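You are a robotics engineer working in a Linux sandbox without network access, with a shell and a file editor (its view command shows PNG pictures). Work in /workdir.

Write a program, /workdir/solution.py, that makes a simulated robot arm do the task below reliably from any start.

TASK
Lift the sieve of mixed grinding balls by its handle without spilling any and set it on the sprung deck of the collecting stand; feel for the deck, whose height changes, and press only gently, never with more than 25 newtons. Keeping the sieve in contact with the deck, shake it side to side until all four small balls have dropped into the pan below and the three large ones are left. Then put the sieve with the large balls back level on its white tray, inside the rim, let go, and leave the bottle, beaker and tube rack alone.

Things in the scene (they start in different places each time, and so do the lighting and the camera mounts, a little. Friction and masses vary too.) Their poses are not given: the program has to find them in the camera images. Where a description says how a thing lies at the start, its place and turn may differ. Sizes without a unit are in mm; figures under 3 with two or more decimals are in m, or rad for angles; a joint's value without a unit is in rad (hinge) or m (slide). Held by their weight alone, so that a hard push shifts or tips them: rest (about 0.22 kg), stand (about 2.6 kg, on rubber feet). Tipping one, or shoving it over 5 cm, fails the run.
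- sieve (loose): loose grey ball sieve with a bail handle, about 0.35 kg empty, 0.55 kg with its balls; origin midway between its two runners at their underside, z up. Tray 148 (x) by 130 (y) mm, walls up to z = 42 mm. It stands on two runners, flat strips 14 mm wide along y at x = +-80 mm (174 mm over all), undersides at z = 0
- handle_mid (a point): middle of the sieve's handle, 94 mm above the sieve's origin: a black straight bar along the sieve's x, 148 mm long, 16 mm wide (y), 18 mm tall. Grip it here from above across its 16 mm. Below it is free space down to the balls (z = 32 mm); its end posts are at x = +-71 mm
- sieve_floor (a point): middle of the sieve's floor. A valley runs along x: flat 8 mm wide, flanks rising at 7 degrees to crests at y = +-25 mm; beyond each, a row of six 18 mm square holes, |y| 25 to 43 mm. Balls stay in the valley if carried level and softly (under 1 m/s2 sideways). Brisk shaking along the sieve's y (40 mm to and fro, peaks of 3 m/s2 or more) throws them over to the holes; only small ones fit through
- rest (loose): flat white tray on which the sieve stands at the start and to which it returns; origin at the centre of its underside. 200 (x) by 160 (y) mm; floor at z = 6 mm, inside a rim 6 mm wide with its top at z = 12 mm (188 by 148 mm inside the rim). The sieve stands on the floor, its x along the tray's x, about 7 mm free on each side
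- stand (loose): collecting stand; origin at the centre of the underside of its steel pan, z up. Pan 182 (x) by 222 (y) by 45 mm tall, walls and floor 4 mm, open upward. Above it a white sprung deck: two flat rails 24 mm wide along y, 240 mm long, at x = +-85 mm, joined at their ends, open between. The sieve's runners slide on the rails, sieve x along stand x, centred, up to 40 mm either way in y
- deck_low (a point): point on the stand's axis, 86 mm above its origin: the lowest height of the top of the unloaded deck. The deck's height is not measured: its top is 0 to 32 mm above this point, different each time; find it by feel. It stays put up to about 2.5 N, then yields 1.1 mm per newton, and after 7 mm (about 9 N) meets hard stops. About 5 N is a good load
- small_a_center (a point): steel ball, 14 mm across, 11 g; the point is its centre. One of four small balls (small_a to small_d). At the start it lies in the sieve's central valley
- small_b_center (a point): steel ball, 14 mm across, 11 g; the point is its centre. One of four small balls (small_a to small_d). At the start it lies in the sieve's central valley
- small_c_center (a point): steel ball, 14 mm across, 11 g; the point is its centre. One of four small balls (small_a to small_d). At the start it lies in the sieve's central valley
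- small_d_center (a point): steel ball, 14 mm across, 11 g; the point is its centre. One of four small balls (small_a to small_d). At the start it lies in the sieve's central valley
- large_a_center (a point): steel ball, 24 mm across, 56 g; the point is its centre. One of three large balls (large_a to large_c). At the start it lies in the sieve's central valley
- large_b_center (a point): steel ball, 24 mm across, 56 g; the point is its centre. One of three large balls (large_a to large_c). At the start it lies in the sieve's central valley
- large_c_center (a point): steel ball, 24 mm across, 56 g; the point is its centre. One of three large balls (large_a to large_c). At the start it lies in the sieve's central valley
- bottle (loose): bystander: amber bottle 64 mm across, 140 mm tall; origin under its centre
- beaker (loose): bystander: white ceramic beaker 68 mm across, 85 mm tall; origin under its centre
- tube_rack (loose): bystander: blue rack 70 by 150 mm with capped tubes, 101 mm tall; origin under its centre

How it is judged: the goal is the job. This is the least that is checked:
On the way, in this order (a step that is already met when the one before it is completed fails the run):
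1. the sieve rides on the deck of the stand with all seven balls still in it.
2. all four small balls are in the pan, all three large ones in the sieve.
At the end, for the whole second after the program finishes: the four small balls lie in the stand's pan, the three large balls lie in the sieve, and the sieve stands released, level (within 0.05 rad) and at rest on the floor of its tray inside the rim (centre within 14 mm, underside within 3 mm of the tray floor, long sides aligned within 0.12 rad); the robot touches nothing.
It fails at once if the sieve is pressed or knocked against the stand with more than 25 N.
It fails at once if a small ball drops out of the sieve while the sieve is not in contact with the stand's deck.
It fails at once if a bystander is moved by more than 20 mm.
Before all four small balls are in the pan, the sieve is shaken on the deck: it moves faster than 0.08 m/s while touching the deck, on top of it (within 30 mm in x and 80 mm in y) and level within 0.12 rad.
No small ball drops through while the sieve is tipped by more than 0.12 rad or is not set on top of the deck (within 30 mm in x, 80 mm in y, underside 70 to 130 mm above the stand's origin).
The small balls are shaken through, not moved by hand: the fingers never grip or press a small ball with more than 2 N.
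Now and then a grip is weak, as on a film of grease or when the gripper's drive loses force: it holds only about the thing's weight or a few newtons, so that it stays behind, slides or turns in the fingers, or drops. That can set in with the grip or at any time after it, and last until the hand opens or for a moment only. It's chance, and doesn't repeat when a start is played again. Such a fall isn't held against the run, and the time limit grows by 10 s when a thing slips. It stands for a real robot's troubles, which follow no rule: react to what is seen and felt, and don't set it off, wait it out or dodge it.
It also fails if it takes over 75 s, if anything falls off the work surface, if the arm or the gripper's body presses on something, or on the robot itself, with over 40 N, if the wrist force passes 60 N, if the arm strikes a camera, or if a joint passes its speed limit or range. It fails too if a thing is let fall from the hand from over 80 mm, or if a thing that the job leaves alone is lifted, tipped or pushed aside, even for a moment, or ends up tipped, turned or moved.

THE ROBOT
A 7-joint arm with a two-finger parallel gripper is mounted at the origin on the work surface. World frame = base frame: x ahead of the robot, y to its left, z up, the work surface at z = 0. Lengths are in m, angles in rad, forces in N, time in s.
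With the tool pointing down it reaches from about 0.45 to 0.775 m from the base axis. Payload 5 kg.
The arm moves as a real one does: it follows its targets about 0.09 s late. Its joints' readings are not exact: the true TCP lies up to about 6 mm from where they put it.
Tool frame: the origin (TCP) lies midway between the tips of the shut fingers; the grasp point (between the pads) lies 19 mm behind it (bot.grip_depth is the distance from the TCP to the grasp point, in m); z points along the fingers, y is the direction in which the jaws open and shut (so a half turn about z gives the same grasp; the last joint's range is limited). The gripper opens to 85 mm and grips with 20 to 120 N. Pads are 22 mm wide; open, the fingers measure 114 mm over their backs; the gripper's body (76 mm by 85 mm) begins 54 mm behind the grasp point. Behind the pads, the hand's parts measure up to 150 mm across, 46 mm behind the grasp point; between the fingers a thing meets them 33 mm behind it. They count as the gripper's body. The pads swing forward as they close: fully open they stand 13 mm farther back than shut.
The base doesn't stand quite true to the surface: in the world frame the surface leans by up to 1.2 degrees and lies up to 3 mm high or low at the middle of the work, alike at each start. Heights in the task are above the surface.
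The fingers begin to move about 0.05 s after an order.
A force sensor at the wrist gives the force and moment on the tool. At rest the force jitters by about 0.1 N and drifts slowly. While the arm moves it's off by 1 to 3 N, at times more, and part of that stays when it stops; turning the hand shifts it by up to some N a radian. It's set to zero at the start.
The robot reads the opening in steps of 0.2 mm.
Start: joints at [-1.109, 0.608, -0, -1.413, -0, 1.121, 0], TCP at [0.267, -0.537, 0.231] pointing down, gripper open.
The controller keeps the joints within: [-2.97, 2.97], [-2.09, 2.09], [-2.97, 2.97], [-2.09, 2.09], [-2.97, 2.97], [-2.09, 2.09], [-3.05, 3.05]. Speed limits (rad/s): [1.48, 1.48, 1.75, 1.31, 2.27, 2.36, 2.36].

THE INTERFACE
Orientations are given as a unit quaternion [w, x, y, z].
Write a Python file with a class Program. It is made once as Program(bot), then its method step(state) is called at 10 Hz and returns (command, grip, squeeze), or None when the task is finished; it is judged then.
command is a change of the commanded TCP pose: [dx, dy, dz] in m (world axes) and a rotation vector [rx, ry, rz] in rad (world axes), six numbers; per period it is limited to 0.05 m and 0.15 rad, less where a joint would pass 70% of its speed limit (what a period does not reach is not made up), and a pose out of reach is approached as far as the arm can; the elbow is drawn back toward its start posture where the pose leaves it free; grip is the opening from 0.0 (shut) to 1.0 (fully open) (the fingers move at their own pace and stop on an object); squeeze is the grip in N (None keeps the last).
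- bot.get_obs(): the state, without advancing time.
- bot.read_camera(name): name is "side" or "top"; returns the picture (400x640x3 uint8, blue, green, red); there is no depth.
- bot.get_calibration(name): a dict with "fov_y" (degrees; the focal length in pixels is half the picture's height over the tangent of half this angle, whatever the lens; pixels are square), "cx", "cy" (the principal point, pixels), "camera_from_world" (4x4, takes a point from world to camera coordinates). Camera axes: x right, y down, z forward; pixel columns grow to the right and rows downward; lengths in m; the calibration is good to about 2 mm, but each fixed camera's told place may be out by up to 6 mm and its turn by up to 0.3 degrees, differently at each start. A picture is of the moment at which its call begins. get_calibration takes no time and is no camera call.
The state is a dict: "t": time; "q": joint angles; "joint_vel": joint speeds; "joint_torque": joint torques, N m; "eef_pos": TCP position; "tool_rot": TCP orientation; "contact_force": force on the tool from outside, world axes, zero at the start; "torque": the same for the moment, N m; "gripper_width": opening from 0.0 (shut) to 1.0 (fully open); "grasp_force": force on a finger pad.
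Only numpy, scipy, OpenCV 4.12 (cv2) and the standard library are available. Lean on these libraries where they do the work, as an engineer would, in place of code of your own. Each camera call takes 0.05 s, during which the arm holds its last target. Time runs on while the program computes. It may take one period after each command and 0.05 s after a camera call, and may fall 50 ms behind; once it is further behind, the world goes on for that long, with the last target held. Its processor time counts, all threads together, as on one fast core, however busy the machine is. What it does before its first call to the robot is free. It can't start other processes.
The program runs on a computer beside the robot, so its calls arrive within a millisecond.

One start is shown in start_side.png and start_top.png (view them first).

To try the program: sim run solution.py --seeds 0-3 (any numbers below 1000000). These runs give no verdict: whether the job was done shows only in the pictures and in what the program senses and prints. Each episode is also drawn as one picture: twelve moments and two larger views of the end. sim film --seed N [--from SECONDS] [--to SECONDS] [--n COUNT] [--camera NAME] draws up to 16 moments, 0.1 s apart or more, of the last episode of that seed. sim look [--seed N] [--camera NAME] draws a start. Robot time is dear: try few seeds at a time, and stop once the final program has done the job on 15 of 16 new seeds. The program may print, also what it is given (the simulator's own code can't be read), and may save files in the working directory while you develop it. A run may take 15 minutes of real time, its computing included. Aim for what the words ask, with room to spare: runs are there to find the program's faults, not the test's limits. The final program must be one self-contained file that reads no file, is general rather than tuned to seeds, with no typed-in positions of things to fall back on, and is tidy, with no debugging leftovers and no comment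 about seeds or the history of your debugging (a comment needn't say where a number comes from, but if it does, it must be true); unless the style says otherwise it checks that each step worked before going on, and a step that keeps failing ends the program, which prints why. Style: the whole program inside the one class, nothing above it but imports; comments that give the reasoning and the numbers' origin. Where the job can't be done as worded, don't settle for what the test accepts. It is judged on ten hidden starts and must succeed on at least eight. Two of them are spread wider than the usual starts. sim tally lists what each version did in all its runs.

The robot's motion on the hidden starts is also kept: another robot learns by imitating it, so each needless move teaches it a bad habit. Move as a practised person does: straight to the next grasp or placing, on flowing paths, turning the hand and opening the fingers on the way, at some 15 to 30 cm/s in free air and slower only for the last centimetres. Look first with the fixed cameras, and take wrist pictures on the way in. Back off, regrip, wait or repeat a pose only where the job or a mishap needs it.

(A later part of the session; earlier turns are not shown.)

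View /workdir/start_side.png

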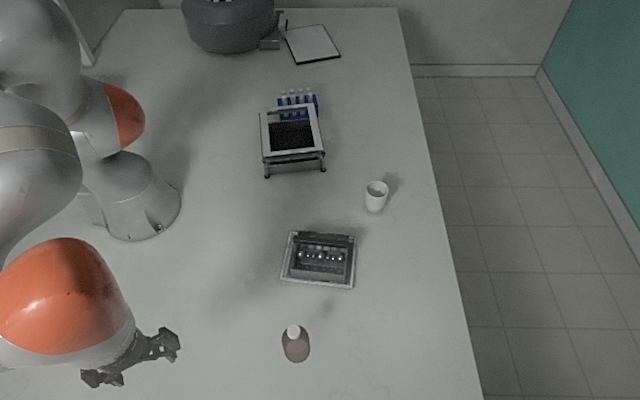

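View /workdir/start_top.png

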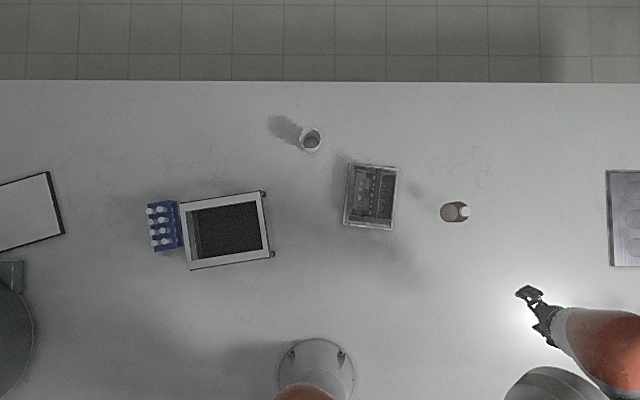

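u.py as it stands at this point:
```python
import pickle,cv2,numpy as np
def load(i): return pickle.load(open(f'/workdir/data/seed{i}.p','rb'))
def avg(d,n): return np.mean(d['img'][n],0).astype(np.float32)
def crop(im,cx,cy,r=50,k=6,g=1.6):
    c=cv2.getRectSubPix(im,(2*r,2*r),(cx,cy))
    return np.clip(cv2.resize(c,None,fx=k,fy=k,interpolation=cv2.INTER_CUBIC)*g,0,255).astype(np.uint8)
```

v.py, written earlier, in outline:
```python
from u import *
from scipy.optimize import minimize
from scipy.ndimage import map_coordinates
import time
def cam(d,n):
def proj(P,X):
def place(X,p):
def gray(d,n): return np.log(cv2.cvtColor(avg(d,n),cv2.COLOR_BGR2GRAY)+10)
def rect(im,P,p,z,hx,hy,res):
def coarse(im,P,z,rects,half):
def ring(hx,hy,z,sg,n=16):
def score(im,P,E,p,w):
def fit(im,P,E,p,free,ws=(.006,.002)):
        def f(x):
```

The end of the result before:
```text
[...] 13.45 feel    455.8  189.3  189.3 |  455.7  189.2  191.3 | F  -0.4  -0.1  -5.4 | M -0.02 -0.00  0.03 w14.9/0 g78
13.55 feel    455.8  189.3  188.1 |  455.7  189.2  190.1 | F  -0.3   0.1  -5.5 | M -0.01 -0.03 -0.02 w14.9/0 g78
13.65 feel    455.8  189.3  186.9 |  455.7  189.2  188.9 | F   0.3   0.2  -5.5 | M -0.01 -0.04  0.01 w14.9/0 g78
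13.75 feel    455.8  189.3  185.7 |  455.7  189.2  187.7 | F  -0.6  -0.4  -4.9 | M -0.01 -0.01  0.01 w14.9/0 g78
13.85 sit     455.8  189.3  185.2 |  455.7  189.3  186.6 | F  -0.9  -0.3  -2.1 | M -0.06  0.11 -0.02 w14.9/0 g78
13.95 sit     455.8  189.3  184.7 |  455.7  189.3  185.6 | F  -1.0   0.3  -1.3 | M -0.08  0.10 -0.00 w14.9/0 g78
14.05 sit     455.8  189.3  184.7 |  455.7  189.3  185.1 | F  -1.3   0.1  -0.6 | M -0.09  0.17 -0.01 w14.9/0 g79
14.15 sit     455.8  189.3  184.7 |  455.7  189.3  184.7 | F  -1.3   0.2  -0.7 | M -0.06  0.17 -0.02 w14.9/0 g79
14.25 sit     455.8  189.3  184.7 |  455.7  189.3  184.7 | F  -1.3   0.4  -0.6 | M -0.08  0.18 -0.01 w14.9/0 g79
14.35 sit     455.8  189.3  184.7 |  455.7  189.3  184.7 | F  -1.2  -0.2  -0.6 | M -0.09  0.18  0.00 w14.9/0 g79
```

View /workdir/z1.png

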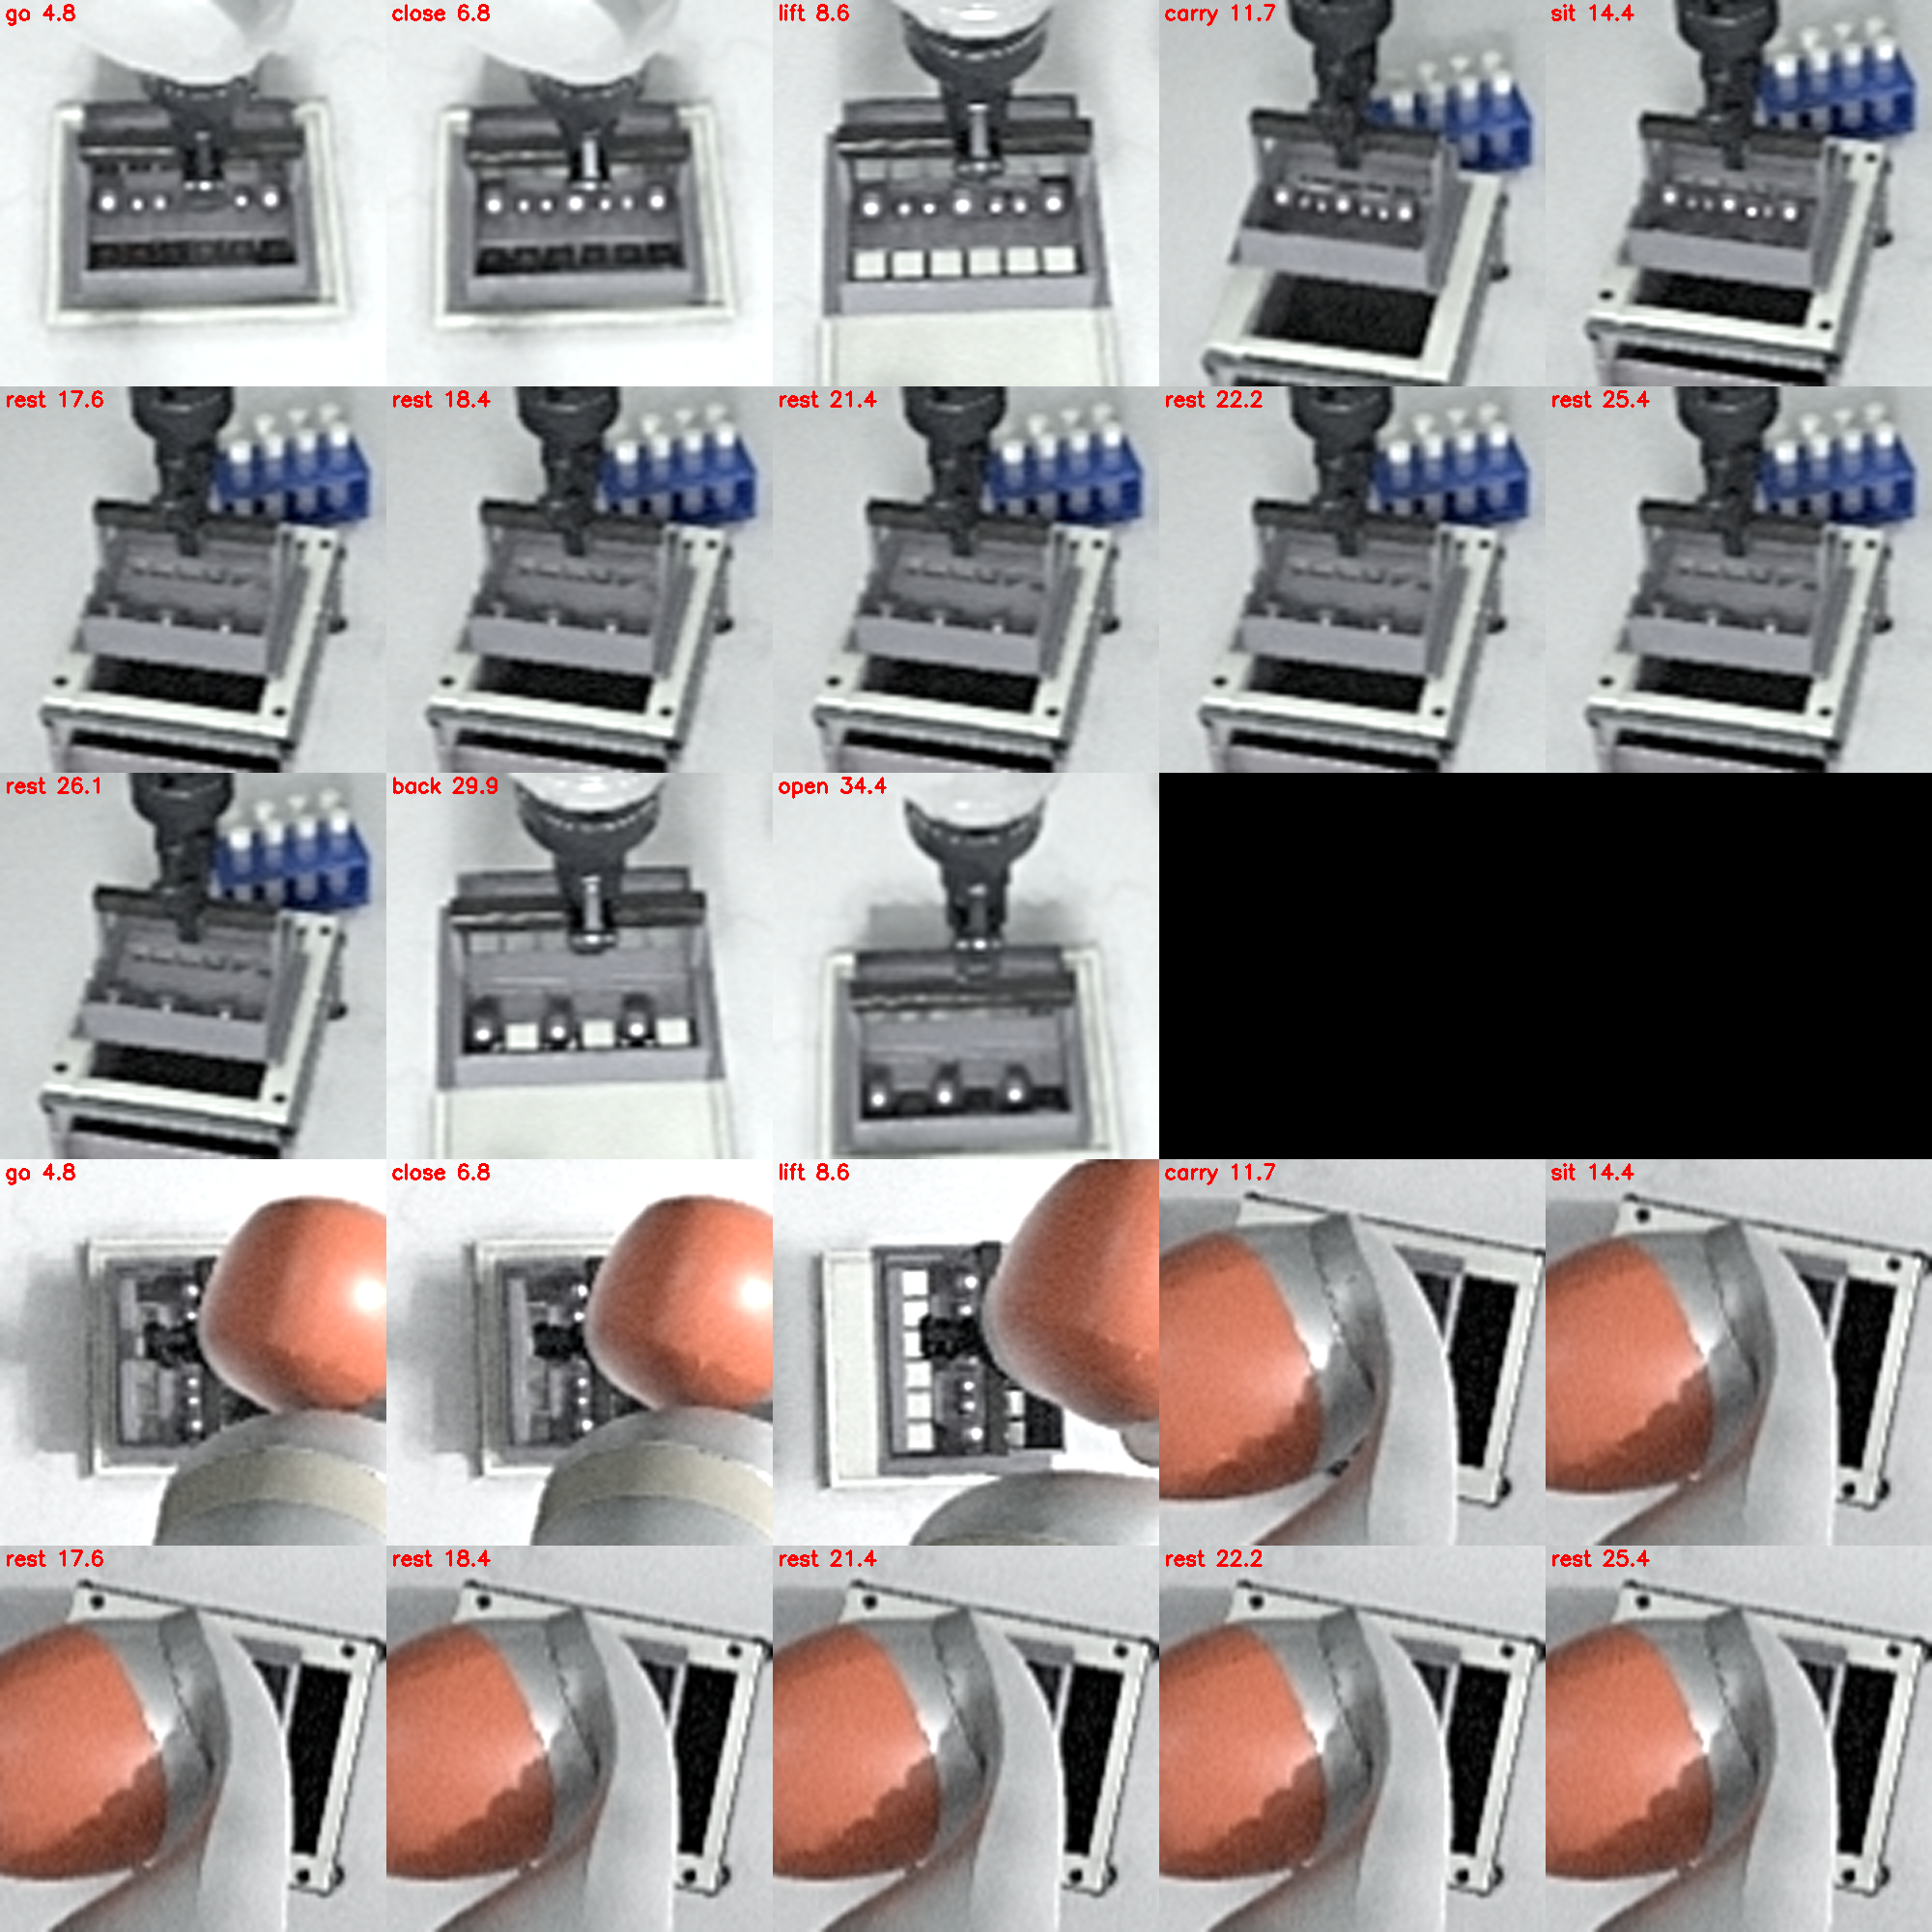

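```bash
cd /workdir; cat > m.py <<'E'
from u import *
from scipy.spatial.transform import Rotation as R
from scipy.optimize import differential_evolution
from v import cam,proj,gray
import time
def ring(hx,hy,z,tone):
    c=[(hx,hy,z),(-hx,hy,z),(-hx,-hy,z),(hx,-hy,z)];o=[(0,1,0),(-1,0,0),(0,-1,0),(1,0,0)]
    return [(c[i],c[(i+1)%4],np.multiply(o[i],tone)) for i in range(4)]
def make(WX=68,WY=61,Z0=4):
    e=ring(74,65,42,0)+ring(WX,WY,42,0)+ring(74,65,Z0,0)[::2]
    for s in(-1,1):
        e+=[((s*87,-65,2),(s*87,65,2),(0,0,0))]
        e+=[((s*74,k*65,4),(s*74,k*65,42),(0,0,0)) for k in(-1,1)]
    e+=ring(74,8,103,1)+ring(74,8,85,1)
    b=[((-74,-8,85),(74,8,103)),((-74,-65,Z0),(74,65,8)),((-74,-65,Z0),(74,-WY,42)),((-74,WY,Z0),(74,65,42)),((-74,-65,Z0),(-WX,65,42)),((WX,-65,Z0),(74,65,42))]
    return np.array(e,float)/1e3,np.array(b,float)/1e3
def draw(im,P,pose,model,c,r=45,k=8):
    o=crop(im.astype(np.float32),*c,r=r,k=k)
    for a,b,_ in model[0]:
        q=proj(P,R.from_rotvec(pose[3:]).apply([a,b])+pose[:3]);q=((q-c+r)*k-.5)
        cv2.line(o,tuple(np.int32(q[0]*16)),tuple(np.int32(q[1]*16)),(0,0,255),1,cv2.LINE_AA,4)
    return o
if __name__=='__main__':
    ps=pickle.load(open('poses.p','rb'));M=make();rows=[]
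    for n,k in(('top',2),('side',3)):
        r=[]
        for s in (3,7,19,22):
            d=load(s);b=ps[s][k];P=cam(d,n);pose=np.r_[b[:2],.006,0,0,b[3]];c=proj(P,pose[:3]+[0,0,.04])
            r.append(np.vstack([draw(avg(d,n),P,pose,M,c,40,6),crop(avg(d,n),*c,40,6)]))
        rows.append(np.hstack(r))
    cv2.imwrite('z1.png',np.vstack(rows))
    d=pickle.load(open('run_189.p','rb'));P=cam(d,'side');P2=cam(d,'top')
    cv2.imwrite('z2.png',np.hstack([crop(d['pics'][2][2]['side'].astype('f4'),*proj(P,d['pics'][2][1]['eef_pos']-[0,0,.04]),45,9),crop(d['pics'][-1][2]['top'].astype('f4'),*proj(P2,d['a'][:3]),50,8,2.2)[[0]*10+list(range(800))]]))
E
python3 m.py
```

View /workdir/z1.png

View /workdir/z2.png

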